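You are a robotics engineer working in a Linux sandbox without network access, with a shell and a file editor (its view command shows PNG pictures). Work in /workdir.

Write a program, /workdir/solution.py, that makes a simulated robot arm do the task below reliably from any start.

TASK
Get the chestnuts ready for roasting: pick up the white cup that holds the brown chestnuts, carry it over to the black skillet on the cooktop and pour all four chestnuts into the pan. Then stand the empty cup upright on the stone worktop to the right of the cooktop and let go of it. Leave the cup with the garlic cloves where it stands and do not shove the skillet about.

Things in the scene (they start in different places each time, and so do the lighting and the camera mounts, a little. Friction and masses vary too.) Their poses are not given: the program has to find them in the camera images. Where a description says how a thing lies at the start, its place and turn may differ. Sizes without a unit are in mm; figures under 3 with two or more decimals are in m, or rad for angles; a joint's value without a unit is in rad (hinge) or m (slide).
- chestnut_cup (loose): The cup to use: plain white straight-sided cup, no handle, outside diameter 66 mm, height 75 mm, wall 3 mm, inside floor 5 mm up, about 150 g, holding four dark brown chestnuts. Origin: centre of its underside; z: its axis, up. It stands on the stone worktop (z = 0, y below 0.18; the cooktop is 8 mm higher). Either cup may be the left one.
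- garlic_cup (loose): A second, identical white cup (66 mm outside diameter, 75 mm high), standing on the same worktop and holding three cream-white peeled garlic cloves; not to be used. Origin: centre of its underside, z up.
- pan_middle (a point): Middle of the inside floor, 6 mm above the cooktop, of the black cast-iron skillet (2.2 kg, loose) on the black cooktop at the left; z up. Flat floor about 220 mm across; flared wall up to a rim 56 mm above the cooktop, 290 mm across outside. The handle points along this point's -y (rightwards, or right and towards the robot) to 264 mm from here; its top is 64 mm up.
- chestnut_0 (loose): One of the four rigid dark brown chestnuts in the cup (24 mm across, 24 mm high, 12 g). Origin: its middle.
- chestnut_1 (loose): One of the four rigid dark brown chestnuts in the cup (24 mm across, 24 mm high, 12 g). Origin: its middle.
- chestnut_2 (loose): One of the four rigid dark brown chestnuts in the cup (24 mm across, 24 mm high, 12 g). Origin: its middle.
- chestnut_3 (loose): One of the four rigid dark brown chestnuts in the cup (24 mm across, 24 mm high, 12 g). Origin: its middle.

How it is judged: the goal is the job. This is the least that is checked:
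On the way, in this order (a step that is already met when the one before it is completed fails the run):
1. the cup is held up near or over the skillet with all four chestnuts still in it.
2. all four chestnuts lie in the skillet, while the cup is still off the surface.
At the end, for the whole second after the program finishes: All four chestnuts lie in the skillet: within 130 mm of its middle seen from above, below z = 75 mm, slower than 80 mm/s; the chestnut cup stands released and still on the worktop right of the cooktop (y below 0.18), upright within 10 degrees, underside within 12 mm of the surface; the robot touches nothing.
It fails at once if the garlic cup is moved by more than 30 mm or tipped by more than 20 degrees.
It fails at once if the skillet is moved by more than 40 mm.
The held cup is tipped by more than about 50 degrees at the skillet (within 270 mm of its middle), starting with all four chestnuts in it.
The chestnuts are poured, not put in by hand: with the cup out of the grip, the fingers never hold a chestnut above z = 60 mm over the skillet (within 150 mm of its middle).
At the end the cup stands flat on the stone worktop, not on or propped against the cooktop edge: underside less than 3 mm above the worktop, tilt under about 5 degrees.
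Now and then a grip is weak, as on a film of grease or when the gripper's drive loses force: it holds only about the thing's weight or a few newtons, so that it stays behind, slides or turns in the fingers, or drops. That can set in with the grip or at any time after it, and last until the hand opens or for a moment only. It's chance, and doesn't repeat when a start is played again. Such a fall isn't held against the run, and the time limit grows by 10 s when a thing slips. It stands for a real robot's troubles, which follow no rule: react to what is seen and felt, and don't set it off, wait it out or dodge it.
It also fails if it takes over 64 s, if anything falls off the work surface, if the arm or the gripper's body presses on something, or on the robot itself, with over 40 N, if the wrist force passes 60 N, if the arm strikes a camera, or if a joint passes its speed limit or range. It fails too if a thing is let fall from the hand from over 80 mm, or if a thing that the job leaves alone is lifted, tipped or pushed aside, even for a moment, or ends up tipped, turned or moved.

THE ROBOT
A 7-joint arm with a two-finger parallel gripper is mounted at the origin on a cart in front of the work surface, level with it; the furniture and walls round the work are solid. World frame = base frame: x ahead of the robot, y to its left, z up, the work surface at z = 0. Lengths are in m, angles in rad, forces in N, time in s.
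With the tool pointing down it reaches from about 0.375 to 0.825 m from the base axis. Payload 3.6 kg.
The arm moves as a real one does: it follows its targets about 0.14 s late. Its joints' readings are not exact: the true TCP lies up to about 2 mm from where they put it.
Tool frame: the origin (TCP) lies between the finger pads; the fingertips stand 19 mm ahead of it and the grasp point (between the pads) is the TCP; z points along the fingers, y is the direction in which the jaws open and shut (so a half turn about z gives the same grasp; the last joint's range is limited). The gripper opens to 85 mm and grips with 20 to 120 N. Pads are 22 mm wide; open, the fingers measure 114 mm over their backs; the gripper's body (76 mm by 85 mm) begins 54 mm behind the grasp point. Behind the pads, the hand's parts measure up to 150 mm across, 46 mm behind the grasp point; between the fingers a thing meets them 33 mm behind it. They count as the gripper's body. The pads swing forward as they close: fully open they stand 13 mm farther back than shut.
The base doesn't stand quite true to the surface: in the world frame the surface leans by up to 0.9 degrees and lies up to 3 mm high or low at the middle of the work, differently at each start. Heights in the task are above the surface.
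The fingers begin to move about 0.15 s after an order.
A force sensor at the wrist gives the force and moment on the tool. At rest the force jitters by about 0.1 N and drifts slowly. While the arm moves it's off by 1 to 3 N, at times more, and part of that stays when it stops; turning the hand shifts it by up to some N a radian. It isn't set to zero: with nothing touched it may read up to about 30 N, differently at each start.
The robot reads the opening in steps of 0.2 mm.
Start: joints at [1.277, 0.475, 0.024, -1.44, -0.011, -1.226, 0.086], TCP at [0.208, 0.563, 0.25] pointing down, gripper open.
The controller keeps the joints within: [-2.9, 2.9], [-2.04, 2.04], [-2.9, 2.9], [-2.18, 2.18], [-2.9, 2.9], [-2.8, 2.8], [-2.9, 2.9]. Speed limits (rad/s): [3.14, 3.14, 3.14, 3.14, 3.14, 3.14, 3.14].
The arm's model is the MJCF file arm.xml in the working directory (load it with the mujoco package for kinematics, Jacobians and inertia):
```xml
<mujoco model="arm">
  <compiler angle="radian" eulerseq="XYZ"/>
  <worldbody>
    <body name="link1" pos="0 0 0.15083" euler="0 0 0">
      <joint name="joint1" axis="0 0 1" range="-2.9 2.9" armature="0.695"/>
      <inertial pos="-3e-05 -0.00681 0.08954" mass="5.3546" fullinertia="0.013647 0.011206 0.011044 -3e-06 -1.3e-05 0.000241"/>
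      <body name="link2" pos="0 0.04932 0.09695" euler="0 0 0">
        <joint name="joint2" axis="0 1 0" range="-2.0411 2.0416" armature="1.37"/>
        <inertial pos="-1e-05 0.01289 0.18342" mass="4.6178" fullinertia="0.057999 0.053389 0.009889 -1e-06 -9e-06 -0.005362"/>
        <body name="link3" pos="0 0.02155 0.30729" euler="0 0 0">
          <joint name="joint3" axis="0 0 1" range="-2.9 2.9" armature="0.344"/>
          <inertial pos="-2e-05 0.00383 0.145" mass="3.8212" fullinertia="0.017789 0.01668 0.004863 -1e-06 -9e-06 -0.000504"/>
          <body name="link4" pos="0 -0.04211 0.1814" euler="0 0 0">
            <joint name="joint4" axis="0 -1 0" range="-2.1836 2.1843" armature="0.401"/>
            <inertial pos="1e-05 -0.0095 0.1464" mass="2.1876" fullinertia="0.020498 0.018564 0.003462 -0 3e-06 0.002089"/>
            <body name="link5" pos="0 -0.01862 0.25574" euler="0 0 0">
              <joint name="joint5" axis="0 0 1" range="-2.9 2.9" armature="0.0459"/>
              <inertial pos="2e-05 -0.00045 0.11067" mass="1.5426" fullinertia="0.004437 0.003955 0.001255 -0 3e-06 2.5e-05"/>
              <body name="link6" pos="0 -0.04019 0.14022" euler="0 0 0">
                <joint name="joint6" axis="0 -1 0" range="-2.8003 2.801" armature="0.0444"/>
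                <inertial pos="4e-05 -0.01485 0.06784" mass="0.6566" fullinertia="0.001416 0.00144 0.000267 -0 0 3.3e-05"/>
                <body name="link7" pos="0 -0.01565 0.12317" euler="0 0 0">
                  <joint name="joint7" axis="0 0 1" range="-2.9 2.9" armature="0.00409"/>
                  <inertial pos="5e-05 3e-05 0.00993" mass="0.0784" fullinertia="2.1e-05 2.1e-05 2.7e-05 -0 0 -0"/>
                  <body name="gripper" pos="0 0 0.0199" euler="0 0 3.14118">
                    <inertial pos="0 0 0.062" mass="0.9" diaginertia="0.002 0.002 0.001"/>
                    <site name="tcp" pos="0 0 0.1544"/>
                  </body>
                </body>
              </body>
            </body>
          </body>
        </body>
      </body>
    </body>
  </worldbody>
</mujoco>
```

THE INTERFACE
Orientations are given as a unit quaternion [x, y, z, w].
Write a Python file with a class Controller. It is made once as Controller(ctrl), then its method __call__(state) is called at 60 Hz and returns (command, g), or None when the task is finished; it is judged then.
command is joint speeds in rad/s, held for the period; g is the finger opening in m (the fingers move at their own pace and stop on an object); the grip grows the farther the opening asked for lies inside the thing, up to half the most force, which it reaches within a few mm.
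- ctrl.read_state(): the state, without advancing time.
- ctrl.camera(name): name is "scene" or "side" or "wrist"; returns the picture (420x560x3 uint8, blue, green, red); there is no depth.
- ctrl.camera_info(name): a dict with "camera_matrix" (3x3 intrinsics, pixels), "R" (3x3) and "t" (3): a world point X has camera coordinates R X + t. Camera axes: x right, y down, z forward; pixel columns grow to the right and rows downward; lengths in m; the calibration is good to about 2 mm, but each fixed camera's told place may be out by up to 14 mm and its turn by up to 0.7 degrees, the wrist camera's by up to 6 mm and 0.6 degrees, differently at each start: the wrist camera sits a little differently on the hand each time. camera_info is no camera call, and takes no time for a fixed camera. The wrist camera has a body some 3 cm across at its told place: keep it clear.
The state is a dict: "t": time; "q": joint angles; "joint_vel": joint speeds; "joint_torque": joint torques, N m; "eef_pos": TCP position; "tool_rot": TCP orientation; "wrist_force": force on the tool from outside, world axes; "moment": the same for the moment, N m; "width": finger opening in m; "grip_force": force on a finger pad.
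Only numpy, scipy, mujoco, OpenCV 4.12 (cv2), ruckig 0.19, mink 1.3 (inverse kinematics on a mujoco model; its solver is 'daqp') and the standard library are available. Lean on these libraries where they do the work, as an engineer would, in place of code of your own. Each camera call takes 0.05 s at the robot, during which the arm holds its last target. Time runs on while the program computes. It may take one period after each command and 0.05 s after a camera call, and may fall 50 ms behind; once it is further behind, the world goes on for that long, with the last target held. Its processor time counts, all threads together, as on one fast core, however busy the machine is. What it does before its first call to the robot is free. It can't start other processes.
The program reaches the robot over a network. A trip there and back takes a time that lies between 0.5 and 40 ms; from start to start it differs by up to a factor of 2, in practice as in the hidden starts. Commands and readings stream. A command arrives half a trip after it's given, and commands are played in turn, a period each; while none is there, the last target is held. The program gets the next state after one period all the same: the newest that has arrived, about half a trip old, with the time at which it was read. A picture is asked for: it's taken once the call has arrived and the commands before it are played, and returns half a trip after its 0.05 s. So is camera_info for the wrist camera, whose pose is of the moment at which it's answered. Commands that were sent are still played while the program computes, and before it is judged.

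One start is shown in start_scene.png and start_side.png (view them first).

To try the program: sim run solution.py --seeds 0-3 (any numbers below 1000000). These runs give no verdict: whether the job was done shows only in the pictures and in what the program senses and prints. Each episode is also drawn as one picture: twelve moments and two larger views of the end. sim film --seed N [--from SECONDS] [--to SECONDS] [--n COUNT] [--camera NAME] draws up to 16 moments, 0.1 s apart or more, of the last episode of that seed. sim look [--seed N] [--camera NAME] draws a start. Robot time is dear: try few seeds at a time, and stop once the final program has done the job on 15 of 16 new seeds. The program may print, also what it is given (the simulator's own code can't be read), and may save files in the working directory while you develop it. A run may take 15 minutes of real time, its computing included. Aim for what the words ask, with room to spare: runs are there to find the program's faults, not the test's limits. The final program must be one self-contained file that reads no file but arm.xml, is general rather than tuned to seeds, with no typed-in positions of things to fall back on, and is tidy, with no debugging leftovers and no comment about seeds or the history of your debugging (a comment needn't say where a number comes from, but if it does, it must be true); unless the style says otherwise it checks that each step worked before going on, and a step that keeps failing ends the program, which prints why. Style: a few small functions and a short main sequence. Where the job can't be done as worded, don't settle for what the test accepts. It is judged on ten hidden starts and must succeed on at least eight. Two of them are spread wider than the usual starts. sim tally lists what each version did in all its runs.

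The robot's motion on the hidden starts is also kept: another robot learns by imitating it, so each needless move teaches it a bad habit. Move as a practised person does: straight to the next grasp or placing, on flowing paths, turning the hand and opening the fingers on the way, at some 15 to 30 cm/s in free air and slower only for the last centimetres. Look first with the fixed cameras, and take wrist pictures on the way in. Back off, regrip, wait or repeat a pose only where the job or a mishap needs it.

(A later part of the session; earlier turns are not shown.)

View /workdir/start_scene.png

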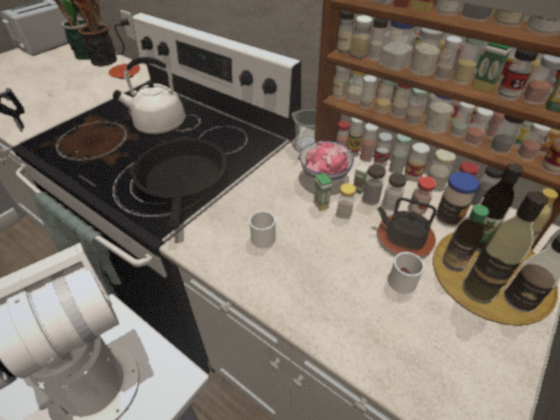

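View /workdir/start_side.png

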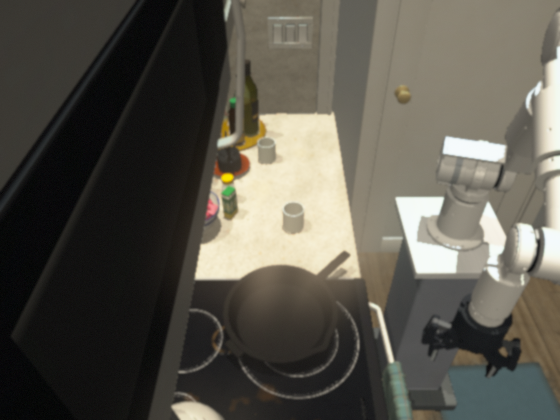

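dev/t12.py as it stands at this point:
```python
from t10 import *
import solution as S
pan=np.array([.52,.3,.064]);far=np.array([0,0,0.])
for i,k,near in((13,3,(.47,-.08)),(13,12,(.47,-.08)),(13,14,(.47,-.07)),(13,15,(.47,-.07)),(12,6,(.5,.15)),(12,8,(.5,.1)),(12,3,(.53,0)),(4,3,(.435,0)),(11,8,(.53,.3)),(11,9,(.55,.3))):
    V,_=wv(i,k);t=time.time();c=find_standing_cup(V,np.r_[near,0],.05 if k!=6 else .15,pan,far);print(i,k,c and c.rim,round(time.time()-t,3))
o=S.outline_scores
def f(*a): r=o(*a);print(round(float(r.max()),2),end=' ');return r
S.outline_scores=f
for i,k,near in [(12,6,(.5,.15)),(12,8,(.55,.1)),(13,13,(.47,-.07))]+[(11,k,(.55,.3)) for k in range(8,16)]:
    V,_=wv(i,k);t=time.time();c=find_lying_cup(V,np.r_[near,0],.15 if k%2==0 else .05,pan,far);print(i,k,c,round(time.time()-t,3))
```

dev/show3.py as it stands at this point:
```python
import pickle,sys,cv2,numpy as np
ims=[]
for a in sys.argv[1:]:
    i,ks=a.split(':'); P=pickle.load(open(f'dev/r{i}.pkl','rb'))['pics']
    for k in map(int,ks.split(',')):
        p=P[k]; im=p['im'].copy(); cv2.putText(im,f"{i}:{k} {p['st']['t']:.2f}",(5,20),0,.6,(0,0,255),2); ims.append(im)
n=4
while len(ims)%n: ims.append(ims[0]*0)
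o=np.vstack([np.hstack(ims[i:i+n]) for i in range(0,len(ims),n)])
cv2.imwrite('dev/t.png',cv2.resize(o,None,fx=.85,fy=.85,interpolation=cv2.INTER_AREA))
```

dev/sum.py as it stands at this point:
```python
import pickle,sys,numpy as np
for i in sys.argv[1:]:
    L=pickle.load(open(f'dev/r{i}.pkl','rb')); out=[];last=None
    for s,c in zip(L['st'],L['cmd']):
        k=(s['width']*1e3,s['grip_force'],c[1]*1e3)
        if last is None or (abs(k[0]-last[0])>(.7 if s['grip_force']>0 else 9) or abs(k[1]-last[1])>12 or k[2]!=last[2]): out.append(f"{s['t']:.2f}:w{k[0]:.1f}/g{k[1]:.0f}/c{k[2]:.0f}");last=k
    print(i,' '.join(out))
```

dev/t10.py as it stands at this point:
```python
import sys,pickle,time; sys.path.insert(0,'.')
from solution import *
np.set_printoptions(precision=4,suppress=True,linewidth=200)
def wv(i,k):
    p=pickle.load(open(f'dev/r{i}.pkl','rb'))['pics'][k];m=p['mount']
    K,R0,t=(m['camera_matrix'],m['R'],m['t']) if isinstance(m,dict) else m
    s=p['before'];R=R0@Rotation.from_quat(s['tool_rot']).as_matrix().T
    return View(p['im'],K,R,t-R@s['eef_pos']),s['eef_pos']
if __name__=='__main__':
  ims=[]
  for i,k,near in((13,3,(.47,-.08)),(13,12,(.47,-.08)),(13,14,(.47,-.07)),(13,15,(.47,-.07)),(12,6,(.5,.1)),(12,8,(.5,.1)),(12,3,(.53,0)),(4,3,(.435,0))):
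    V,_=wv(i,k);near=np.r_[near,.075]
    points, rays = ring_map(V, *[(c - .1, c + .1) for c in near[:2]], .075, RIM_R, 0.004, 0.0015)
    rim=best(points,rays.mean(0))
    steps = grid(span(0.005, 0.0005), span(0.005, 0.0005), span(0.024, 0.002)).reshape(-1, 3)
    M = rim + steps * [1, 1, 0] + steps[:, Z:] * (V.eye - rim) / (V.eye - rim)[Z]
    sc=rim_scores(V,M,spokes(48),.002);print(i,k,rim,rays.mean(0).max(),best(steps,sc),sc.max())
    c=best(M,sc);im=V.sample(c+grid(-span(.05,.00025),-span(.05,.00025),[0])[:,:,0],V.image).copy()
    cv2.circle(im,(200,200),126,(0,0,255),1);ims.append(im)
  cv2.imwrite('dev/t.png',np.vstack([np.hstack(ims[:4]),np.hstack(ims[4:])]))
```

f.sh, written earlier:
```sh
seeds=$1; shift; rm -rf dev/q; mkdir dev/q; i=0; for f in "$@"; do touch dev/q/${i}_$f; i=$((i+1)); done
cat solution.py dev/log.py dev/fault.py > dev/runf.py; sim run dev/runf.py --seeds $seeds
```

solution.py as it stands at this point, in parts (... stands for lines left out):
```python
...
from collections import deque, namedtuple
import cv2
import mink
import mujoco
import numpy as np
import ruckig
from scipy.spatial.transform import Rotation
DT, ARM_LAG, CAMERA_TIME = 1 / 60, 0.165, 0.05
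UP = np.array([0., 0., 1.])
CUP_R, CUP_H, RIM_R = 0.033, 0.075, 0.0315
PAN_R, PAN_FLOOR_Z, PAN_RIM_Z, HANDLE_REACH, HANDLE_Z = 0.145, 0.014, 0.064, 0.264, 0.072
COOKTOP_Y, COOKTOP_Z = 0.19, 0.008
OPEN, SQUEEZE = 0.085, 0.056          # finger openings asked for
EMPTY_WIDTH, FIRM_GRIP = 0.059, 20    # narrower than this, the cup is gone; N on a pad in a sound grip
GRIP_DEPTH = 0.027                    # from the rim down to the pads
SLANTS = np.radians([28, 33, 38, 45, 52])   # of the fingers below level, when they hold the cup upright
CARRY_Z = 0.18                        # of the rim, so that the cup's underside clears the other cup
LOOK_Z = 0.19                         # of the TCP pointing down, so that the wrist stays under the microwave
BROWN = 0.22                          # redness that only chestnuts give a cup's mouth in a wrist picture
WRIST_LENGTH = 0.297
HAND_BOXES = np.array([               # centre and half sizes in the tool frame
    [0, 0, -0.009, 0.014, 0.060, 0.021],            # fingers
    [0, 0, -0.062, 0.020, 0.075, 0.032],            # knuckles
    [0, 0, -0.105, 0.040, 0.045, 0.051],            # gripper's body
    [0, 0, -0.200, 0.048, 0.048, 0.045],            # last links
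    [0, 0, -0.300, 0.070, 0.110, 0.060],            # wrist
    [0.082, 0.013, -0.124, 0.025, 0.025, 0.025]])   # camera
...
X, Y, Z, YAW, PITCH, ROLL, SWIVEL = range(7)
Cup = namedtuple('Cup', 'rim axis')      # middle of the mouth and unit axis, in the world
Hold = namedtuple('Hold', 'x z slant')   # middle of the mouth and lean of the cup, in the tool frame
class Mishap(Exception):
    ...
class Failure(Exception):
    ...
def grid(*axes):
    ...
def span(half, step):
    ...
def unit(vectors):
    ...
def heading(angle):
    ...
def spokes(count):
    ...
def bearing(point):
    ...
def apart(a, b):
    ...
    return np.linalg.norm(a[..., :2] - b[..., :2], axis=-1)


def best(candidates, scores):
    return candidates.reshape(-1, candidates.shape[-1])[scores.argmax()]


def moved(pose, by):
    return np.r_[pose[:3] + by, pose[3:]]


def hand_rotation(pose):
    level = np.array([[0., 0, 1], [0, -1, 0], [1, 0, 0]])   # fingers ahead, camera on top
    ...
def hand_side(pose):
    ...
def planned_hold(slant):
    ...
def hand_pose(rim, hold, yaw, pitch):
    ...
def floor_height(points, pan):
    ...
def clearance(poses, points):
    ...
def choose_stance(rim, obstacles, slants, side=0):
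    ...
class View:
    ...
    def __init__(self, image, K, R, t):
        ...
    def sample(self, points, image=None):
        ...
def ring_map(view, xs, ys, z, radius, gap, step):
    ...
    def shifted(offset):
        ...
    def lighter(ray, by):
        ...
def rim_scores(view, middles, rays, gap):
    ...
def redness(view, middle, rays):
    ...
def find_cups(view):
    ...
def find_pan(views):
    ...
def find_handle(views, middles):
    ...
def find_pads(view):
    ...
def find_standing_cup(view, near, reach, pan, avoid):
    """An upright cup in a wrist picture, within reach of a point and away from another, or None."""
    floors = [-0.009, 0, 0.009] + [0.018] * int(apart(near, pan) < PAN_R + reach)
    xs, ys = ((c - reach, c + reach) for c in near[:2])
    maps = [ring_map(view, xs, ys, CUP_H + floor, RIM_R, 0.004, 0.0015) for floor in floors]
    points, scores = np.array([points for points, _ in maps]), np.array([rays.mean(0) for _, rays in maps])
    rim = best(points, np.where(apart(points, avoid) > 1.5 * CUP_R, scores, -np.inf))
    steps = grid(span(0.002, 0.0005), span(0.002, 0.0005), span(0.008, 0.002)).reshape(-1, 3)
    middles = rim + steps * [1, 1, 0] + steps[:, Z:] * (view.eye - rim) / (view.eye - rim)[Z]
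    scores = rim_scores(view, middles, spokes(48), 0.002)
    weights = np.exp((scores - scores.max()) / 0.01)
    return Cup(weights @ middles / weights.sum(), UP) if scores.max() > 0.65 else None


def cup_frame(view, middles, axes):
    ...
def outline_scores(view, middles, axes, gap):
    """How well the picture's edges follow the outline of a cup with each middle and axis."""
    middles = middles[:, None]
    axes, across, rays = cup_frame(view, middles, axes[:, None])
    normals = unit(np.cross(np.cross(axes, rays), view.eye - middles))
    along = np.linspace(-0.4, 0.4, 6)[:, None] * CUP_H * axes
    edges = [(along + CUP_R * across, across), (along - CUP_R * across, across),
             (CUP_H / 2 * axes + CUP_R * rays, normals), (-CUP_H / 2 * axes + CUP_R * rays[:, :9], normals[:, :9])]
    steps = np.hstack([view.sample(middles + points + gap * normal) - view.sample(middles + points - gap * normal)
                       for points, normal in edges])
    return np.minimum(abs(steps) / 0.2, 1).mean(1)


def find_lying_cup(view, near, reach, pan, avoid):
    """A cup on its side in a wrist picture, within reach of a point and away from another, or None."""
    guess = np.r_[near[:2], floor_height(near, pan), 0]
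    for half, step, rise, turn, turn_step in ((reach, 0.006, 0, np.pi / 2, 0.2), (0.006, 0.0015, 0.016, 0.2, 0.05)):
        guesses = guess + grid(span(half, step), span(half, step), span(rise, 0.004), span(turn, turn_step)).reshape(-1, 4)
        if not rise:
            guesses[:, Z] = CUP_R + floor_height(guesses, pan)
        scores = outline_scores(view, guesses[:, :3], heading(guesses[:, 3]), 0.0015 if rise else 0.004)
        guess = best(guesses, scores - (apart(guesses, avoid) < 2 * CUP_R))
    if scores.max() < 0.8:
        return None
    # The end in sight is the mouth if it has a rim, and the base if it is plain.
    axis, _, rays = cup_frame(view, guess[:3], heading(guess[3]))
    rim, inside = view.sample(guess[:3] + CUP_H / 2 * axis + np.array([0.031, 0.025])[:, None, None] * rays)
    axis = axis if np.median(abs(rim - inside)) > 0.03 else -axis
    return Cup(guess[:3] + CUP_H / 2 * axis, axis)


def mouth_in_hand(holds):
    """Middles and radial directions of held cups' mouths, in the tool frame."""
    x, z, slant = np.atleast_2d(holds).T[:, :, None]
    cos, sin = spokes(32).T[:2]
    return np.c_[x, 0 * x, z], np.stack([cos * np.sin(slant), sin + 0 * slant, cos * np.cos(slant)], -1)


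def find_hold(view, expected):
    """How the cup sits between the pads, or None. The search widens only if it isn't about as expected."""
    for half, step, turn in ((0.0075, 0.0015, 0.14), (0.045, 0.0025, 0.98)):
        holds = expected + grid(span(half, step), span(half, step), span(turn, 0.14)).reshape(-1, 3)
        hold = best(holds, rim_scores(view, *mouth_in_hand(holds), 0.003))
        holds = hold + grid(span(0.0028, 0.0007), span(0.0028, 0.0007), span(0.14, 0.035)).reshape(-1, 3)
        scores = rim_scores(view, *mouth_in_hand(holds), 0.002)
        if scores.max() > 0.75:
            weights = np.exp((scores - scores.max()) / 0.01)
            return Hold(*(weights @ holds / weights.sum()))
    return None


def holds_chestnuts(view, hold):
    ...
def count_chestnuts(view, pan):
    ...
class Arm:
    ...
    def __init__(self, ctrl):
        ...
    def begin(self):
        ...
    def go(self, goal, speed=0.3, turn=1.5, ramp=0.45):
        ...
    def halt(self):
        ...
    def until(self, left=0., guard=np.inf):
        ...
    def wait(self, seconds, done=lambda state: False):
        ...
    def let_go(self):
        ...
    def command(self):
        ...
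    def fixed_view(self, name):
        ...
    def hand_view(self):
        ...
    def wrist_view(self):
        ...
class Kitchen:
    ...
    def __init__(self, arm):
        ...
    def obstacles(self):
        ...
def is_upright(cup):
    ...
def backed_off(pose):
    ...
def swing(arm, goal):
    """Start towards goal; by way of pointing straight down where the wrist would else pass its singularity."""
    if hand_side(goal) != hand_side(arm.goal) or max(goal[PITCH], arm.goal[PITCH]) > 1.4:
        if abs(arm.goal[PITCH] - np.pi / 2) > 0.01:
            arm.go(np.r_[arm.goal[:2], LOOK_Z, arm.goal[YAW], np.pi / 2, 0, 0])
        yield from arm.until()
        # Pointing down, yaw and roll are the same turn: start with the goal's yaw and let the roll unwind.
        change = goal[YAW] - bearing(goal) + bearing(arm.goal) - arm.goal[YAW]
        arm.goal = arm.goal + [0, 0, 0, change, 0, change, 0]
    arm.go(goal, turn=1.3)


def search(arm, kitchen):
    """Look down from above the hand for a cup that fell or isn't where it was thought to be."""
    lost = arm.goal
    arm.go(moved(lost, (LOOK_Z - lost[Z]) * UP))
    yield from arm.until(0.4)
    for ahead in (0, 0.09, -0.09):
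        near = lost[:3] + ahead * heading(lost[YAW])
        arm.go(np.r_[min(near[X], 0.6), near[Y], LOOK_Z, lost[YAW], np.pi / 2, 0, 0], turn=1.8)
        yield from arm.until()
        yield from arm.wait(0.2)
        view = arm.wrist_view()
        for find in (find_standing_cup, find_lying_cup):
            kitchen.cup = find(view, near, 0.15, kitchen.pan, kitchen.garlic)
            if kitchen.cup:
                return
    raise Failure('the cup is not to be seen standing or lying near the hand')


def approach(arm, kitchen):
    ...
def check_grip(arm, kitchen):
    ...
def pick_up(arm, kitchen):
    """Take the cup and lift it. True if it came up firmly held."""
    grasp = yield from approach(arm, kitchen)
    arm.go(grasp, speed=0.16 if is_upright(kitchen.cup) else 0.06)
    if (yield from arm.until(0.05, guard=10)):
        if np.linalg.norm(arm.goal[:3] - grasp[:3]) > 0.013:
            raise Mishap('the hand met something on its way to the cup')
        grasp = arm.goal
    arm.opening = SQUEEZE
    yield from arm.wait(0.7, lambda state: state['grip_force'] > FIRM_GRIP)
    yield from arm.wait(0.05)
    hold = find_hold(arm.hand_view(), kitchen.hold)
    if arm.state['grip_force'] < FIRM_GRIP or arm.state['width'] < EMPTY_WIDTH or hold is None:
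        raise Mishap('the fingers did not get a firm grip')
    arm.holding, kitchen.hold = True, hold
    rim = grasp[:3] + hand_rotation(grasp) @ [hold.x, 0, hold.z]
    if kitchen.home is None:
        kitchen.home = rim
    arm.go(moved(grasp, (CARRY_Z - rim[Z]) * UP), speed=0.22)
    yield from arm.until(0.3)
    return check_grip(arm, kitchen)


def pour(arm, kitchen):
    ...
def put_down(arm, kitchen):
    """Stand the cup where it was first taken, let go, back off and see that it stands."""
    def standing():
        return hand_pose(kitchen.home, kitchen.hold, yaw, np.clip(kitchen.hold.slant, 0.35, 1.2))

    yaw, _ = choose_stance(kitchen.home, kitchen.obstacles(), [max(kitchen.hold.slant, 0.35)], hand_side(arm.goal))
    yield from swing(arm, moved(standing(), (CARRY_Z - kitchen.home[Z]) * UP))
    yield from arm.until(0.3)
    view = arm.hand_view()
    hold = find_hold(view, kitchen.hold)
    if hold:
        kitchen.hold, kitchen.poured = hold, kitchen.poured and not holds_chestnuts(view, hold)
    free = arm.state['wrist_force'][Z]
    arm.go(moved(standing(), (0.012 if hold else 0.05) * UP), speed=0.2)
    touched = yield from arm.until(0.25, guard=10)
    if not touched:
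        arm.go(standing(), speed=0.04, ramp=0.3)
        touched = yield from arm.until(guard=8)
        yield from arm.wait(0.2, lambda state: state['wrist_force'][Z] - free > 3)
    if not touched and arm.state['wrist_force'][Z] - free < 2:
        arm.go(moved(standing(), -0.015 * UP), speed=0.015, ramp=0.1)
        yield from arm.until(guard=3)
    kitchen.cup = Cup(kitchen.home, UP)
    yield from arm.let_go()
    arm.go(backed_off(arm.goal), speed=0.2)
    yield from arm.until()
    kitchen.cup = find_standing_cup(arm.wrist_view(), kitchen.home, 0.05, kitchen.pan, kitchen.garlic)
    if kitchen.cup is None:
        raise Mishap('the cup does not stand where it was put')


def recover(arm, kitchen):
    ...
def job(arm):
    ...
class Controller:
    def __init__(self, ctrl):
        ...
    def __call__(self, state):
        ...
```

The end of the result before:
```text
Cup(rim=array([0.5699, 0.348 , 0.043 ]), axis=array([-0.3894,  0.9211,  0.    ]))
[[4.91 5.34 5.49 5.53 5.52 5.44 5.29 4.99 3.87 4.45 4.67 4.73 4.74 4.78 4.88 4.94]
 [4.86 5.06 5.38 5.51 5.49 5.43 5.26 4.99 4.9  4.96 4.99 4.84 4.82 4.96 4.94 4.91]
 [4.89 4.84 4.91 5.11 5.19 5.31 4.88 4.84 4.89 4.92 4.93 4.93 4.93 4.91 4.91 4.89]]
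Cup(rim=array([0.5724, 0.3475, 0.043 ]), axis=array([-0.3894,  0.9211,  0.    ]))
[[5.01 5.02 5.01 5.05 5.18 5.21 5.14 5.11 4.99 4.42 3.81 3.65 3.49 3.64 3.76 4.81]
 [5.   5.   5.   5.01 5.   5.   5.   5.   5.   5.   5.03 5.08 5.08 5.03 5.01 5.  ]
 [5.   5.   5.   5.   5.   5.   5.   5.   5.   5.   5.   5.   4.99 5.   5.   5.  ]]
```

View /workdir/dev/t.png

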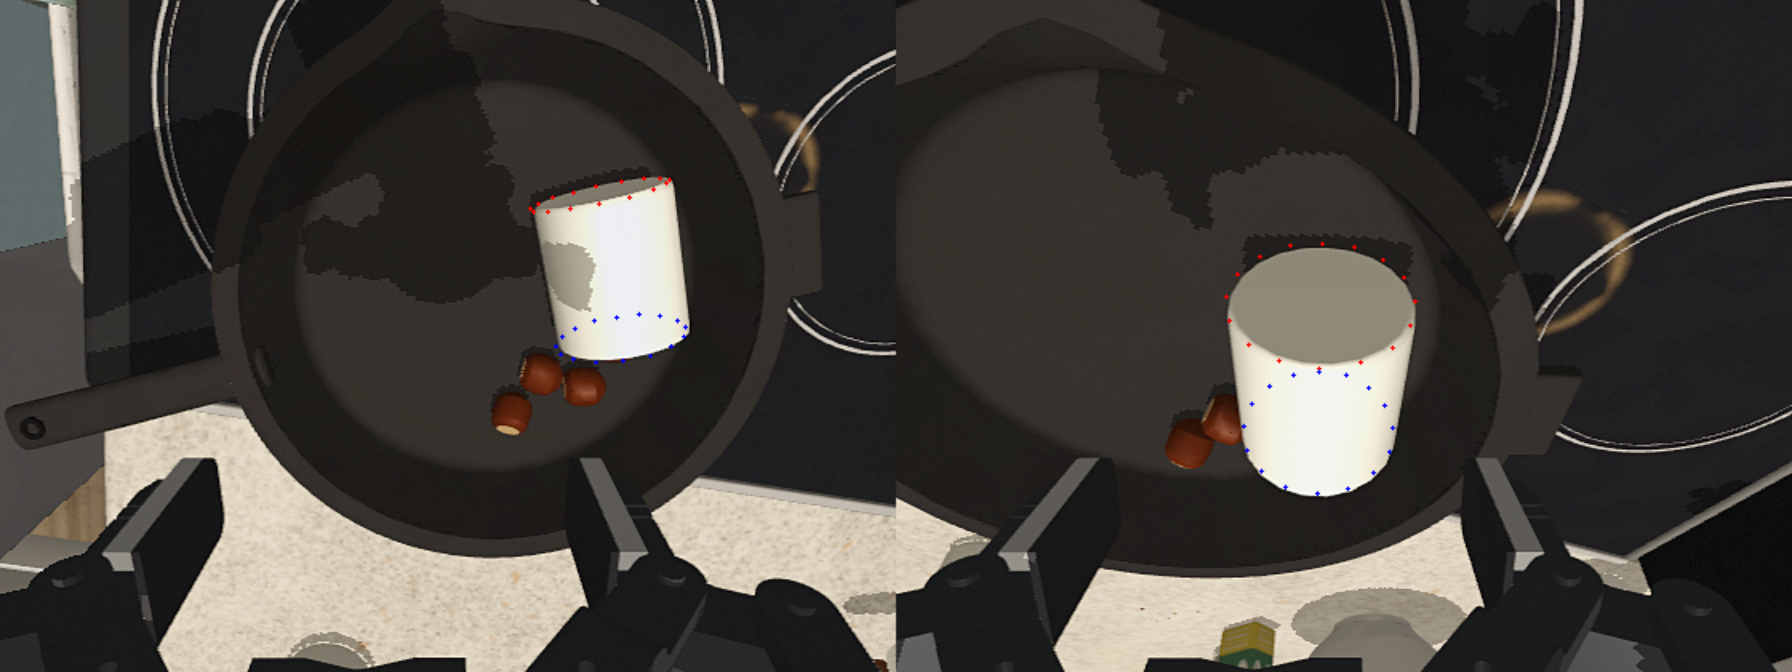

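```bash
cd /workdir; cat > dev/ed.py <<'E'
s=open('solution.py').read()
def rep(a,b):
    global s
    assert a in s,a
    s=s.replace(a,b)
def between(a,b,new):
    global s
    i=s.index(a);j=s.index(b,i);s=s[:i]+new+s[j:]
def save(): open('solution.py','w').write(s)
E
python - <<'E'
exec(open('dev/ed.py').read())
rep('''def moved(''','''def peak(candidates, scores):
    """The middle of the candidates that score about best."""
    return np.average(candidates, 0, np.exp((scores - scores.max()) / 0.01))


def moved(''')
rep('''    weights = np.exp((scores - scores.max()) / 0.01)
    return Cup(weights @ middles / weights.sum(), UP)''','''    return Cup(peak(middles, scores), UP)''')
rep('''            weights = np.exp((scores - scores.max()) / 0.01)
            return Hold(*(weights @ holds / weights.sum()))''','''            return Hold(*peak(holds, scores))''')
between("    guess = np.r_[near[:2], floor_height(near, pan), 0]","def mouth_in_hand",'''    guesses = grid(near[X] + span(reach, 0.006), near[Y] + span(reach, 0.006), [0], span(1.5, 0.2)).reshape(-1, 4)
    guesses = guesses[apart(guesses, avoid) > 2 * CUP_R]
    guesses[:, Z] = CUP_R + floor_height(guesses, pan)
    guess = best(guesses, outline_scores(view, guesses[:, :3], heading(guesses[:, 3]), 0.004))
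    guesses = guess + grid(*[span(0.006, 0.0015)] * 2, span(0.012, 0.004), span(0.2, 0.05)).reshape(-1, 4)
    scores = outline_scores(view, guesses[:, :3], heading(guesses[:, 3]), 0.0015)
    if scores.max() < 0.8:
        return None
    *middle, angle = peak(guesses, scores)
    # The end in sight is the base if it is evenly lit, and else the mouth.
    axis, _, rays = cup_frame(view, np.array(middle), heading(angle))
    end = view.sample(middle + CUP_H / 2 * axis + np.linspace(0.005, 0.023, 6)[:, None, None] * rays)
    axis = -axis if np.ptp(np.percentile(end, [15, 85])) < 0.03 else axis
    return Cup(middle + CUP_H / 2 * axis, axis)


''')
save()
E
python dev/t12.py | tail -8; bash dev/f.sh 12,14,15,16 roll_2.2_3_0.4 roll_2.5_3_0.4 back_0.1_3_0.4 y_0.27_3_0.4 | grep -v "hold \["
```

```text
0.94 1.0 11 8 Cup(rim=array([0.6005, 0.2804, 0.0424]), axis=array([ 0.387 , -0.9221, -0.    ])) 0.708
0.95 0.93 11 9 Cup(rim=array([0.6007, 0.2781, 0.0431]), axis=array([ 0.3642, -0.9313, -0.    ])) 0.159
0.92 0.99 11 10 Cup(rim=array([0.601 , 0.2797, 0.0442]), axis=array([ 0.3649, -0.931 , -0.    ])) 0.828
0.94 0.99 11 11 Cup(rim=array([0.6021, 0.278 , 0.043 ]), axis=array([ 0.3624, -0.932 , -0.    ])) 0.111
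0.91 0.98 11 12 Cup(rim=array([0.6016, 0.279 , 0.0432]), axis=array([ 0.3621, -0.9321, -0.    ])) 0.643
0.98 0.99 11 13 Cup(rim=array([0.6036, 0.278 , 0.043 ]), axis=array([ 0.3624, -0.932 , -0.    ])) 0.144
0.91 0.98 11 14 Cup(rim=array([0.6026, 0.2791, 0.0423]), axis=array([ 0.3511, -0.9363, -0.    ])) 0.868
0.98 0.97 11 15 Cup(rim=array([0.6051, 0.278 , 0.043 ]), axis=array([ 0.3619, -0.9322, -0.    ])) 0.135
seed 12: ran (37.19 s, 2.04 s of it while the program computed)
  peaks (forces smoothed over 0.04 s; joint_speed as a share of its limit): {'wrist_N': 11.2, 'joint_speed': 0.69}
  printed:
    FAULT ['roll', '2.2', '3', '0.4']
      standing [ 0.5943 -0.2275  0.0777]
    fault at 9.6917
    At 10.6 s the cup slipped out of the fingers: trying again.
      standing None
      lying Cup(rim=array([0.5385, 0.3233, 0.043 ]), axis=array([-0.9692,  0.2461,  0.    ]))
      lying Cup(rim=array([0.5414, 0.3236, 0.0449]), axis=array([-0.9689,  0.2473,  0.    ]))
      hold None
    At 17.2 s the fingers did not get a firm grip: trying again.
      standing None
      lying Cup(rim=array([0.5391, 0.3088, 0.0365]), axis=array([-0.9689,  0.2474,  0.    ]))
      lying Cup(rim=array([0.5383, 0.3103, 0.0442]), axis=array([-0.9689,  0.2474,  0.    ]))
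      hold None
    At 23.0 s the fingers did not get a firm grip: trying again.
      standing None
      lying Cup(rim=array([0.5369, 0.3053, 0.041 ]), axis=array([-0.9727,  0.2322,  0.    ]))
      lying Cup(rim=array([0.5371, 0.3053, 0.0437]), axis=array([-0.969 ,  0.2469,  0.    ]))
      hold None
    At 28.8 s the fingers did not get a firm grip: trying again.
      standing None
      lying Cup(rim=array([0.5371, 0.2996, 0.0385]), axis=array([-0.9799,  0.1996,  0.    ]))
      lying Cup(rim=array([0.5356, 0.3003, 0.0461]), axis=array([-0.9799,  0.1996,  0.    ]))
      hold None
    At 34.6 s the fingers did not get a firm grip: trying again.
    Giving up: five tries with the cup all went wrong.
    log 18
seed 14: ran (19.78 s, 0.92 s of it while the program computed)
  peaks (forces smoothed over 0.04 s; joint_speed as a share of its limit): {'wrist_N': 5.86, 'joint_speed': 0.85}
  printed:
    FAULT ['back', '0.1', '3', '0.4']
      standing [ 0.5752 -0.2133  0.0766]
    fault at 12.675
    At 13.3 s the cup slipped out of the fingers: trying again.
      standing None
      lying None
      standing None
      lying None
      standing None
      lying None
    Giving up: the cup is not to be seen standing or lying near the hand.
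    log 15
seed 15: ran (23.84 s, 0.26 s of it while the program computed)
  peaks (forces smoothed over 0.04 s; joint_speed as a share of its limit): {'wrist_N': 12.38, 'joint_speed': 0.47}
  printed:
    FAULT ['roll', '2.5', '3', '0.4']
      standing [0.5701 0.0299 0.0677]
    fault at 8.5417
    At 9.2 s the cup slipped out of the fingers: trying again.
      standing None
      lying Cup(rim=array([0.5022, 0.2289, 0.0434]), axis=array([ 0.6553, -0.7554, -0.    ]))
      lying Cup(rim=array([0.5019, 0.236 , 0.047 ]), axis=array([ 0.6598, -0.7515, -0.    ]))
      standing [0.5696 0.0246 0.0696]
    The chestnuts are in the skillet and the cup stands on the worktop.
    log 16
seed 16: ran (24.27 s, 0.06 s of it while the program computed)
  peaks (forces smoothed over 0.04 s; joint_speed as a share of its limit): {'wrist_N': 6.5, 'joint_speed': 0.86}
  printed:
    FAULT ['y', '0.27', '3', '0.4']
      standing [ 0.5544 -0.274   0.0782]
    fault at 7.775
    At 8.4 s the cup slipped out of the fingers: trying again.
      standing [0.4508 0.2994 0.0882]
      standing [0.4505 0.3021 0.0874]
      standing [ 0.5528 -0.2751  0.0791]
    The chestnuts are in the skillet and the cup stands on the worktop.
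    log 17
seed 12 drawn, picture: /workdir/pics/film_31_12.png
seed 14 drawn, picture: /workdir/pics/film_31_14.png
seed 15 drawn, picture: /workdir/pics/film_31_15.png
seed 16 drawn, picture: /workdir/pics/film_31_16.png
4 run
```

```bash
cd /workdir; python dev/show3.py 18:8,9,10,13 15:8,9,10,-2 16:8,9,10,11 17:6,7,8,-2; python dev/sum.py 18 16
```

View /workdir/dev/t.png

View /workdir/pics/film_31_14.png

```text
18 0.00:w85.4/g0/c85 4.62:w85.0/g0/c56 4.85:w75.0/g0/c56 4.90:w68.2/g1/c56 4.92:w65.8/g10/c56 4.93:w64.4/g67/c56 9.69:w64.4/g66/c67 9.86:w66.0/g11/c67 9.88:w66.9/g1/c67 10.11:w67.5/g0/c56 10.34:w57.1/g0/c56 10.56:w55.9/g0/c85 10.84:w66.5/g0/c85 10.91:w75.8/g0/c85 11.01:w84.9/g0/c85 16.83:w85.0/g0/c56 17.05:w77.3/g1/c56 17.08:w72.8/g0/c56 17.10:w70.5/g0/c56 17.12:w68.2/g0/c56 17.13:w66.0/g40/c56 17.15:w65.2/g66/c56 17.18:w65.2/g67/c85 17.36:w63.5/g66/c85 17.51:w64.8/g0/c85 17.59:w76.0/g0/c85 17.71:w85.0/g0/c85 22.61:w85.0/g0/c56 22.82:w77.3/g1/c56 22.84:w75.0/g0/c56 22.86:w72.8/g0/c56 22.88:w70.5/g0/c56 22.89:w68.2/g0/c56 22.91:w66.0/g46/c56 22.93:w65.4/g66/c56 22.96:w65.4/g67/c85 23.34:w66.7/g16/c85 23.36:w68.8/g0/c85 23.43:w77.9/g0/c85 28.47:w85.0/g0/c56 28.70:w75.0/g0/c56 28.72:w72.8/g0/c56 28.73:w70.5/g0/c56 28.75:w68.2/g0/c56 28.77:w66.0/g47/c56 28.78:w65.4/g67/c56 28.82:w65.4/g68/c85 29.14:w66.7/g16/c85 29.16:w68.8/g0/c85 29.23:w77.9/g0/c85 34.24:w85.0/g0/c56 34.46:w77.3/g0/c56 34.49:w72.8/g0/c56 34.51:w70.5/g0/c56 34.52:w68.2/g0/c56 34.54:w66.0/g45/c56 34.56:w65.2/g68/c56 34.59:w65.2/g68/c85 34.93:w66.7/g19/c85 34.95:w68.8/g0/c85 35.03:w79.9/g0/c85
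16 0.00:w85.4/g0/c85 3.99:w85.0/g0/c56 4.22:w75.0/g0/c56 4.29:w65.8/g18/c56 4.31:w64.8/g66/c56 8.54:w64.8/g66/c68 8.71:w66.2/g10/c68 8.72:w67.3/g1/c68 8.94:w67.9/g0/c56 9.22:w56.1/g0/c85 9.46:w66.5/g0/c85 9.53:w75.8/g0/c85 9.62:w84.9/g0/c85 16.28:w85.0/g4/c56 16.45:w83.5/g1/c56 16.47:w81.6/g0/c56 16.48:w79.4/g0/c56 16.50:w77.3/g0/c56 16.52:w75.0/g0/c56 16.53:w72.8/g0/c56 16.55:w70.5/g0/c56 16.57:w68.2/g0/c56 16.58:w66.0/g43/c56 16.60:w65.2/g66/c56 21.06:w65.2/g67/c85 21.23:w66.5/g19/c85 21.24:w68.6/g0/c85 21.31:w77.7/g0/c85
```

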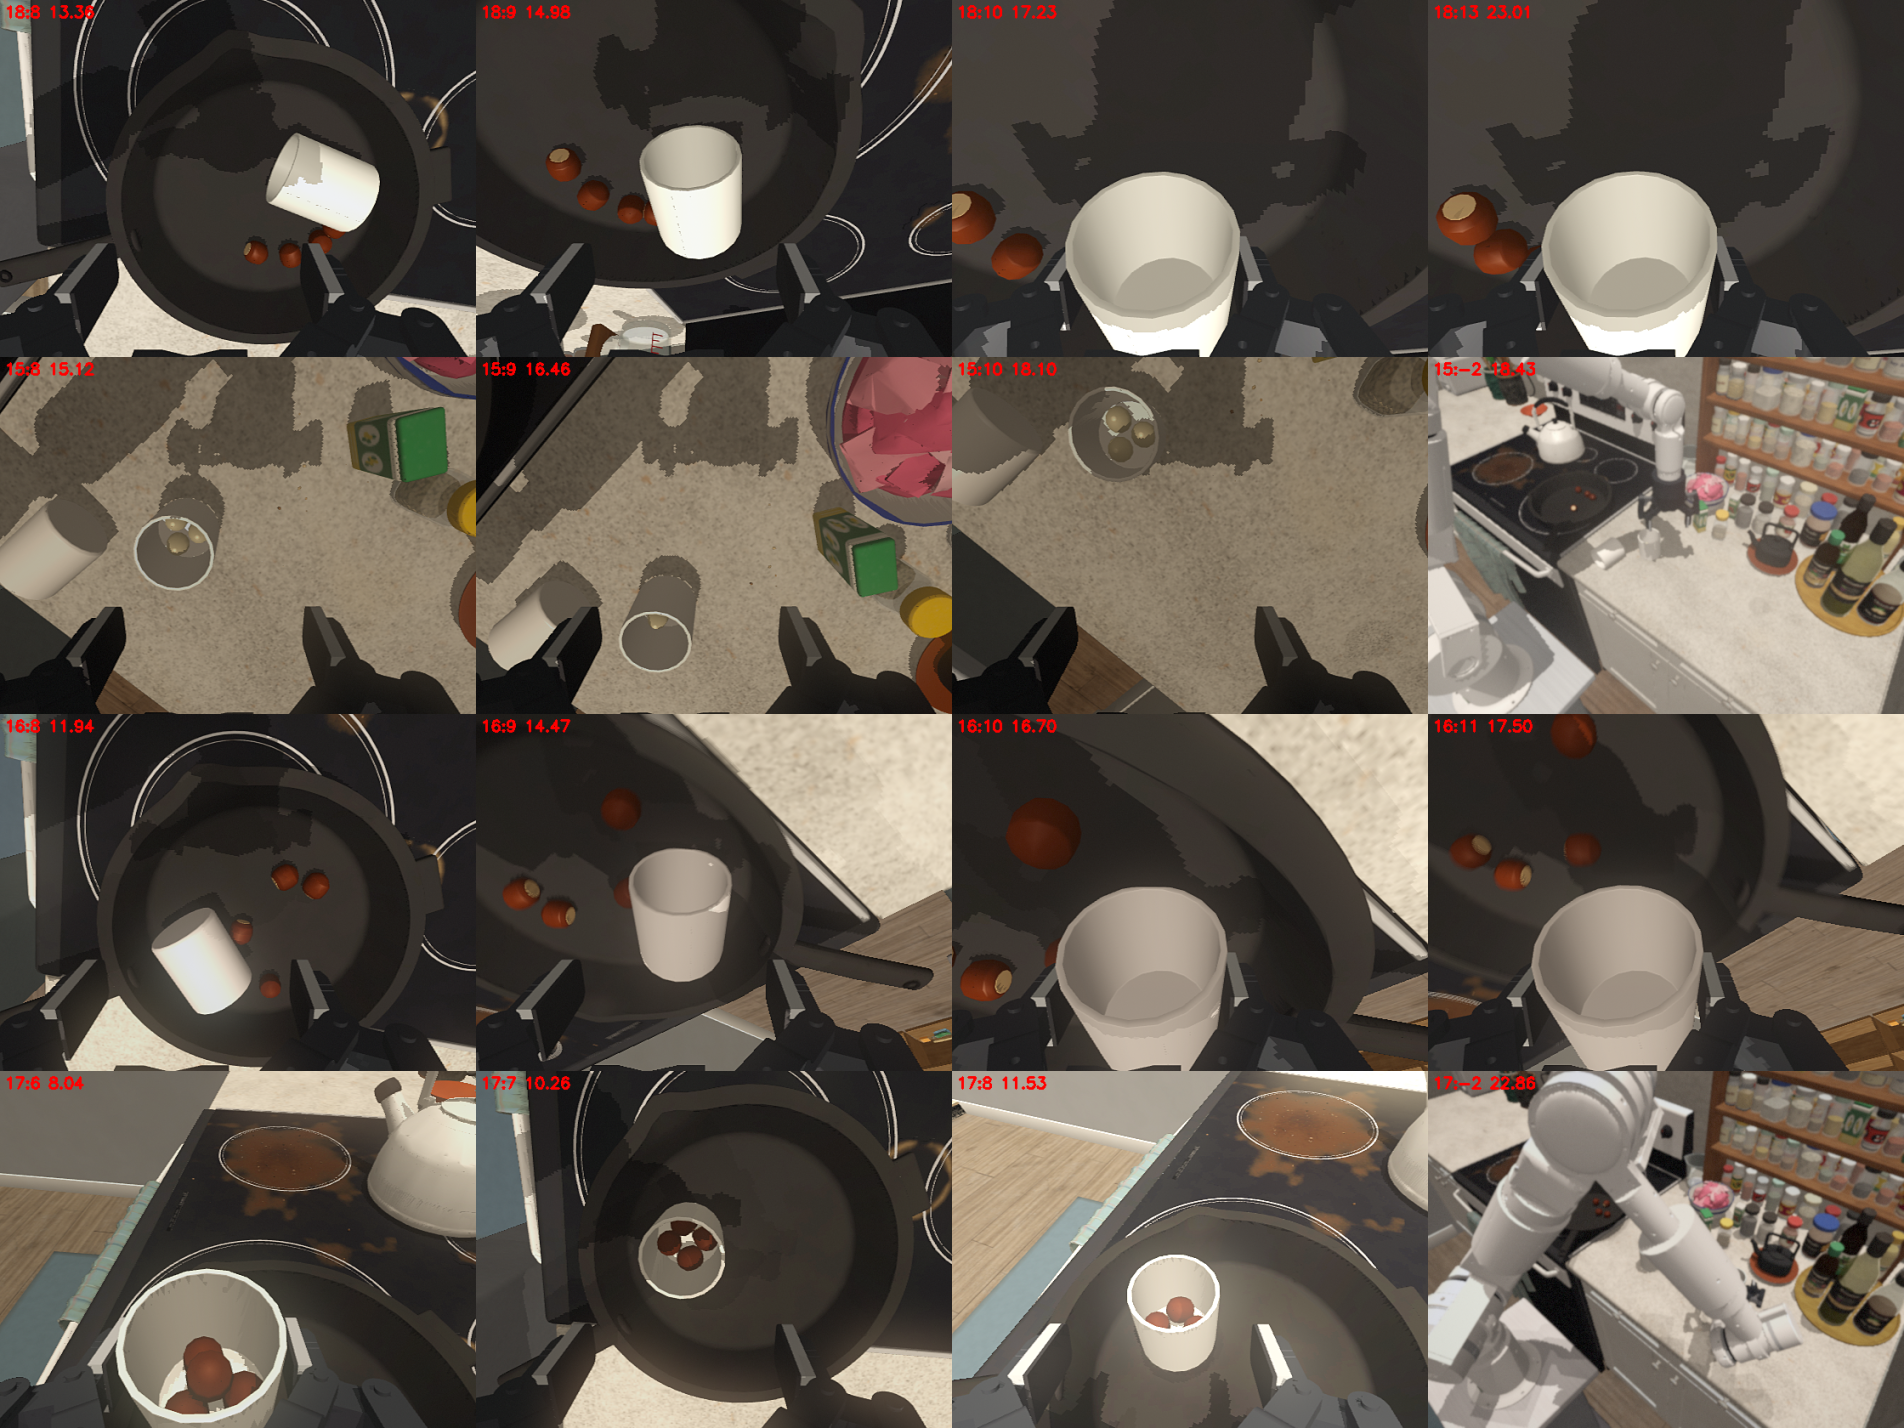

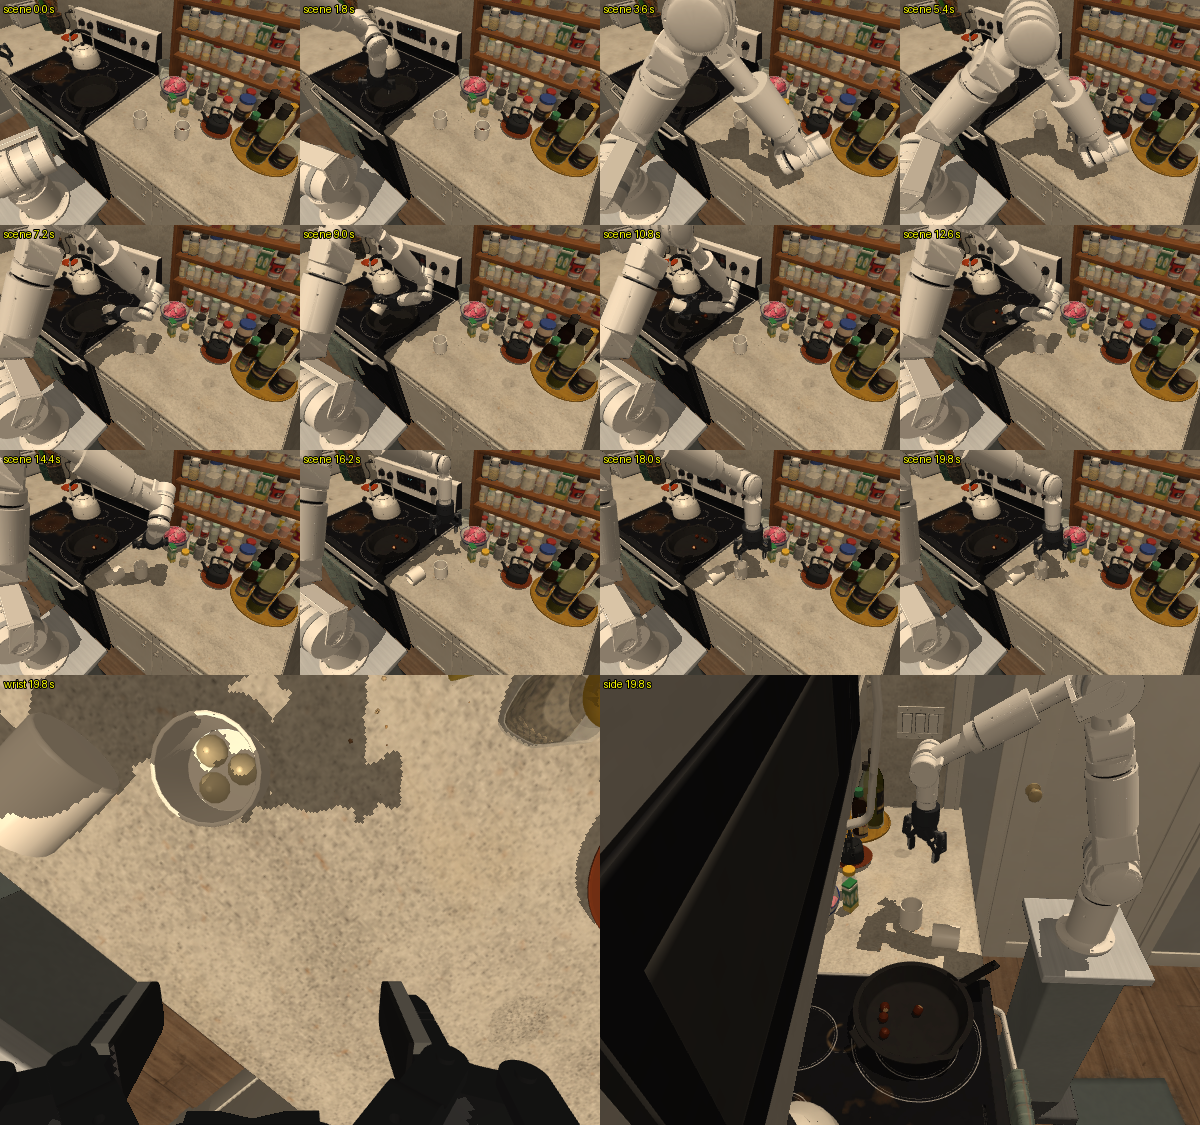

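```bash
cd /workdir; cat > dev/t14.py <<'E'
from t10 import *
import solution as S, inspect
pan=np.array([.52,.3,.064]);far=np.array([0,0,0.])
src=inspect.getsource(S.outline_scores)
for c,bl in((.2,0),(.1,0),(.1,1.),(.06,1.5)):
  exec(src.replace('/ 0.2,',f'/ {c},'),S.__dict__);o=S.outline_scores
  def f(*a): r=o(*a);f.s=r.max();return r
  S.outline_scores=f; out=[]
  for i,k,near,av in [(15,8,(.4,.02),(.49,-.02)),(15,10,(.4,.02),(.49,-.02)),(15,8,(.62,0),(.49,-.02)),(15,10,(.55,-.15),(.49,-.02)),(12,6,(.5,.15),(.5,.1)),(12,8,(.55,.1),(.5,.1)),(13,13,(.47,-.07),(.47,-.07)),(18,8,(.53,.3),far),(16,8,(.5,.3),far)]:
    V,_=wv(i,k)
    if bl: V.gray=cv2.GaussianBlur(V.gray,(0,0),bl)
    r=find_lying_cup(V,np.r_[near,0],.12,pan,np.array(av));out.append((round(float(f.s),2),r and r.rim[:2].round(2).tolist()))
  print(c,bl,out)
E
python dev/t14.py
```

```text
0.2 0 [(0.7, None), (0.61, None), (0.68, None), (0.57, None), (0.63, None), (0.71, None), (0.49, None), (0.96, [0.54, 0.32]), (0.98, [0.5, 0.23])]
0.1 0 [(0.84, [0.37, 0.06]), (0.71, None), (0.79, None), (0.69, None), (0.61, None), (0.84, [0.59, 0.21]), (0.68, None), (1.0, [0.54, 0.32]), (1.0, [0.5, 0.23])]
0.1 1.0 [(0.77, None), (0.57, None), (0.78, None), (0.62, None), (0.59, None), (0.79, None), (0.58, None), (1.0, [0.54, 0.32]), (1.0, [0.5, 0.23])]
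0.06 1.5 [(0.81, [0.39, 0.11]), (0.69, None), (0.89, [0.73, -0.05]), (0.72, None), (0.66, None), (0.84, [0.59, 0.21]), (0.69, None), (1.0, [0.54, 0.32]), (1.0, [0.5, 0.23])]
```

```bash
cd /workdir; python - <<'E'
exec(open('dev/ed.py').read())
rep('''    return np.minimum(abs(steps) / 0.2, 1).mean(1)
''','''    wall = view.sample(middles[:, None] + CUP_R * rays[:, 2:7:2, None] + along[:, None])
    speckled = np.minimum(abs(np.diff(wall)) / 0.025, 1).mean((1, 2))
    return np.minimum(abs(steps) / 0.1, 1).mean(1) - 0.5 * speckled
''')
rep('"""How well the picture\'s edges follow the outline of a cup with each middle and axis."""','"""How well a cup with each middle and axis fits the picture: edges on its outline, none along its wall."""')
rep("    if scores.max() < 0.8:","    if scores.max() < 0.66:")
save()
E
sed -i 's/for c,bl in.*/for c,bl in((.1,0),):/; s/\/ 0.2,/\/ 0.1,/' dev/t14.py; python dev/t14.py; python dev/t12.py | tail -11
```

```text
0.1 0 [(0.71, [0.37, 0.06]), (0.51, None), (0.5, None), (0.46, None), (0.32, None), (0.46, None), (0.49, None), (0.89, [0.54, 0.32]), (0.92, [0.5, 0.23])]
0.44 0.43 12 6 None 0.63
0.51 0.48 12 8 None 0.498
0.49 0.4 13 13 None 0.079
0.78 0.92 11 8 Cup(rim=array([0.5995, 0.28  , 0.0428]), axis=array([ 0.3634, -0.9316, -0.    ])) 0.532
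0.76 0.96 11 9 Cup(rim=array([0.6006, 0.278 , 0.043 ]), axis=array([ 0.3624, -0.932 , -0.    ])) 0.075
0.66 0.83 11 10 Cup(rim=array([0.601 , 0.2787, 0.0403]), axis=array([ 0.3624, -0.932 , -0.    ])) 0.524
0.75 0.95 11 11 Cup(rim=array([0.6021, 0.278 , 0.043 ]), axis=array([ 0.3624, -0.932 , -0.    ])) 0.086
0.71 0.82 11 12 Cup(rim=array([0.602 , 0.279 , 0.0404]), axis=array([ 0.3607, -0.9327, -0.    ])) 0.593
0.77 0.92 11 13 Cup(rim=array([0.6035, 0.278 , 0.043 ]), axis=array([ 0.3587, -0.9334, -0.    ])) 0.092
0.71 0.85 11 14 Cup(rim=array([0.6012, 0.2781, 0.0396]), axis=array([ 0.316 , -0.9488, -0.    ])) 0.594
0.8 0.94 11 15 Cup(rim=array([0.6033, 0.2773, 0.043 ]), axis=array([ 0.3155, -0.9489, -0.    ])) 0.126
```

```bash
cd /workdir; python - <<'E'
exec(open('dev/ed.py').read())
rep("scores.max() < 0.66","scores.max() < 0.62")
between("    for ahead in (0, 0.09","        yield from arm.until()\n        yield from arm.wait(0.2)",'''    for x, y in ((0, 0), (-0.13, 0), (-0.05, -0.14), (-0.05, 0.14)):
        near = np.array([np.clip(lost[X] + x, 0.4, 0.6), lost[Y] + y, LOOK_Z])
        arm.go(np.r_[near, lost[YAW], np.pi / 2, 0, 0], turn=1.8)
''')
rep("find(view, near, 0.15,","find(view, near, 0.16,")
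rep('''    if arm.state['grip_force'] < FIRM_GRIP or arm.state['width'] < EMPTY_WIDTH or hold is None:
        raise Mishap('the fingers did not get a firm grip')
''','''    if hold is None and not is_upright(kitchen.cup):   # a lying cup's rim may be too dim to measure
        hold = kitchen.hold
    if arm.state['grip_force'] < FIRM_GRIP or arm.state['width'] < EMPTY_WIDTH or hold is None:
        raise Mishap('the fingers did not get a firm grip')
''')
rep("kitchen.poured and not holds_chestnuts(view, hold)","not holds_chestnuts(view, hold)")
save()
E
bash dev/f.sh 17-22 z_0.12_1.3_30 y_0.1_1.0_30 roll_1.0_1.3_30 y_0_2.5_0.08 roll_2.0_3_0.4 back_0.05_3_0.4 | grep -v "drawn"
```

```text
seed 17: ran (19.29 s)
  peaks (forces smoothed over 0.04 s; joint_speed as a share of its limit): {'wrist_N': 6.55, 'joint_speed': 0.78}
  printed:
    FAULT ['y', '0.1', '1.0', '30']
      standing [ 0.5402 -0.4232  0.0708]
      hold [ 23.6702 -18.1269  27.2456]
      hold [ 23.9894 -18.4407  26.4395]
    fault at 8.05
      hold [ 24.1373 -19.0298  26.388 ]
      hold [ 22.8993 -19.2954  30.3128]
      standing [ 0.5381 -0.4222  0.0717]
    The chestnuts are in the skillet and the cup stands on the worktop.
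    log 19
seed 18: ran (27.73 s, 0.19 s of it while the program computed)
  peaks (forces smoothed over 0.04 s; joint_speed as a share of its limit): {'wrist_N': 7.94, 'joint_speed': 0.67}
  printed:
    FAULT ['y', '0', '2.5', '0.08']
      standing [ 0.4285 -0.2485  0.0731]
      hold [ 25.798  -15.5031  29.3675]
      hold [ 25.8699 -15.6993  29.2294]
    fault at 6.7167
      hold [ 6.9593 -5.6531 26.8952]
      hold [ 6.8321 -5.481  26.6048]
      standing [ 0.4274 -0.2497  0.0743]
    The cup shifted in the fingers or did not empty: taking it anew.
      standing [ 0.4277 -0.2494  0.0732]
      hold [ 25.5788 -16.5913  28.0986]
      hold [ 25.6122 -16.313   27.97  ]
      hold [ 25.2487 -16.0069  29.2007]
      hold [ 24.0247 -14.8239  32.9503]
      standing [ 0.4213 -0.2529  0.0753]
    The chestnuts are in the skillet and the cup stands on the worktop.
    log 21
seed 19: ran (27.58 s, 0.32 s of it while the program computed)
  peaks (forces smoothed over 0.04 s; joint_speed as a share of its limit): {'wrist_N': 18.76, 'joint_speed': 0.62}
  printed:
    FAULT ['z', '0.12', '1.3', '30']
      standing [ 0.5501 -0.2331  0.0672]
      hold [ 29.0418 -21.8076  28.7472]
    fault at 5.6917
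      hold [ 28.748  -21.476   29.0993]
      hold None
      hold None
      standing [ 0.5366 -0.2235  0.0755]
    The cup shifted in the fingers or did not empty: taking it anew.
      standing [ 0.5367 -0.2234  0.0738]
      hold [ 24.8747 -15.7621  28.2019]
      hold [ 25.1591 -15.1826  28.6657]
      hold [ 24.3637 -13.9225  29.8417]
      hold [ 24.2096 -14.3509  30.1845]
      standing [ 0.5437 -0.2392  0.0755]
    Giving up: the cup is empty and put down, but only 3 chestnuts show in the skillet.
    log 20
seed 20: ran (42.58 s, 0.29 s of it while the program computed)
  peaks (forces smoothed over 0.04 s; joint_speed as a share of its limit): {'wrist_N': 7.9, 'joint_speed': 0.75}
  printed:
    FAULT ['roll', '1.0', '1.3', '30']
      standing None
      standing [ 0.3892 -0.2773  0.0739]
      standing [ 0.3895 -0.282   0.0737]
      hold [ 25.2637 -14.2864  28.4741]
      hold [ 25.2573 -14.4309  28.3597]
      hold [ 24.4158 -13.1547  29.4381]
    fault at 11.95
      hold None
      standing None
    At 25.6 s the cup does not stand where it was put: trying again.
      standing [ 0.4648 -0.1212  0.0743]
      standing [ 0.4628 -0.1258  0.0726]
      hold [ 25.1982 -14.3366  28.8363]
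      hold [ 25.3468 -14.3656  28.457 ]
      hold [ 24.0787 -12.7041  30.2174]
      hold [ 25.0529 -13.7942  29.3196]
      standing [ 0.3891 -0.2823  0.0735]
    Giving up: the cup is empty and put down, but only 3 chestnuts show in the skillet.
    log 22
seed 21: ran (48.73 s, 1.38 s of it while the program computed)
  peaks (forces smoothed over 0.04 s; joint_speed as a share of its limit): {'wrist_N': 8.98, 'joint_speed': 0.87}
  printed:
    FAULT ['roll', '2.0', '3', '0.4']
      standing [ 0.5903 -0.0488  0.0731]
      hold [ 24.8812 -16.7654  28.934 ]
      hold [ 25.0023 -16.692   27.9925]
      hold [ 25.0559 -17.3001  27.1842]
    fault at 8.2583
      hold None
      standing None
    At 16.4 s the cup does not stand where it was put: trying again.
      standing None
      lying None
      standing None
      lying None
      standing None
      lying Cup(rim=array([ 0.5842, -0.0228,  0.0267]), axis=array([-0.3624,  0.932 ,  0.    ]))
      lying Cup(rim=array([ 0.5881, -0.0369,  0.0291]), axis=array([-0.3624,  0.932 ,  0.    ]))
      hold [ 28.8419 -20.8604  30.5289]
      hold [ 27.1806 -19.0978  32.8163]
      hold [ 26.6815 -18.5108  27.2086]
      standing [ 0.5918 -0.0461  0.0732]
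    The cup shifted in the fingers or did not empty: taking it anew.
      standing [ 0.5905 -0.0492  0.0728]
      hold [ 25.0886 -15.8701  29.1277]
      hold [ 25.1329 -16.3195  28.6229]
      hold [ 25.793  -16.9908  26.8688]
      hold [ 25.5269 -16.8934  28.3138]
      standing [ 0.5904 -0.0491  0.0731]
    The chestnuts are in the skillet and the cup stands on the worktop.
    log 24
seed 22: ran (30.12 s, 0.82 s of it while the program computed)
  peaks (forces smoothed over 0.04 s; joint_speed as a share of its limit): {'wrist_N': 10.39, 'joint_speed': 0.92}
  printed:
    FAULT ['back', '0.05', '3', '0.4']
      standing [ 0.5507 -0.2126  0.0739]
      hold [ 24.242  -14.3416  27.5067]
      hold [ 24.6569 -14.6997  28.1745]
      hold [ 24.6236 -14.2847  27.1475]
    fault at 12.675
    At 13.3 s the cup slipped out of the fingers: trying again.
      standing None
      lying None
      standing None
      lying Cup(rim=array([ 0.4918, -0.2477,  0.0291]), axis=array([-0.696, -0.718, -0.   ]))
      lying Cup(rim=array([ 0.4961, -0.2456,  0.0267]), axis=array([-0.6699, -0.7425, -0.    ]))
      hold [ 24.4156 -18.402   28.2555]
      hold [ 24.3862 -18.2986  28.6032]
      hold [ 24.4337 -17.6128  28.343 ]
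      standing [ 0.552  -0.2093  0.0749]
    The chestnuts are in the skillet and the cup stands on the worktop.
    log 23
6 run
```

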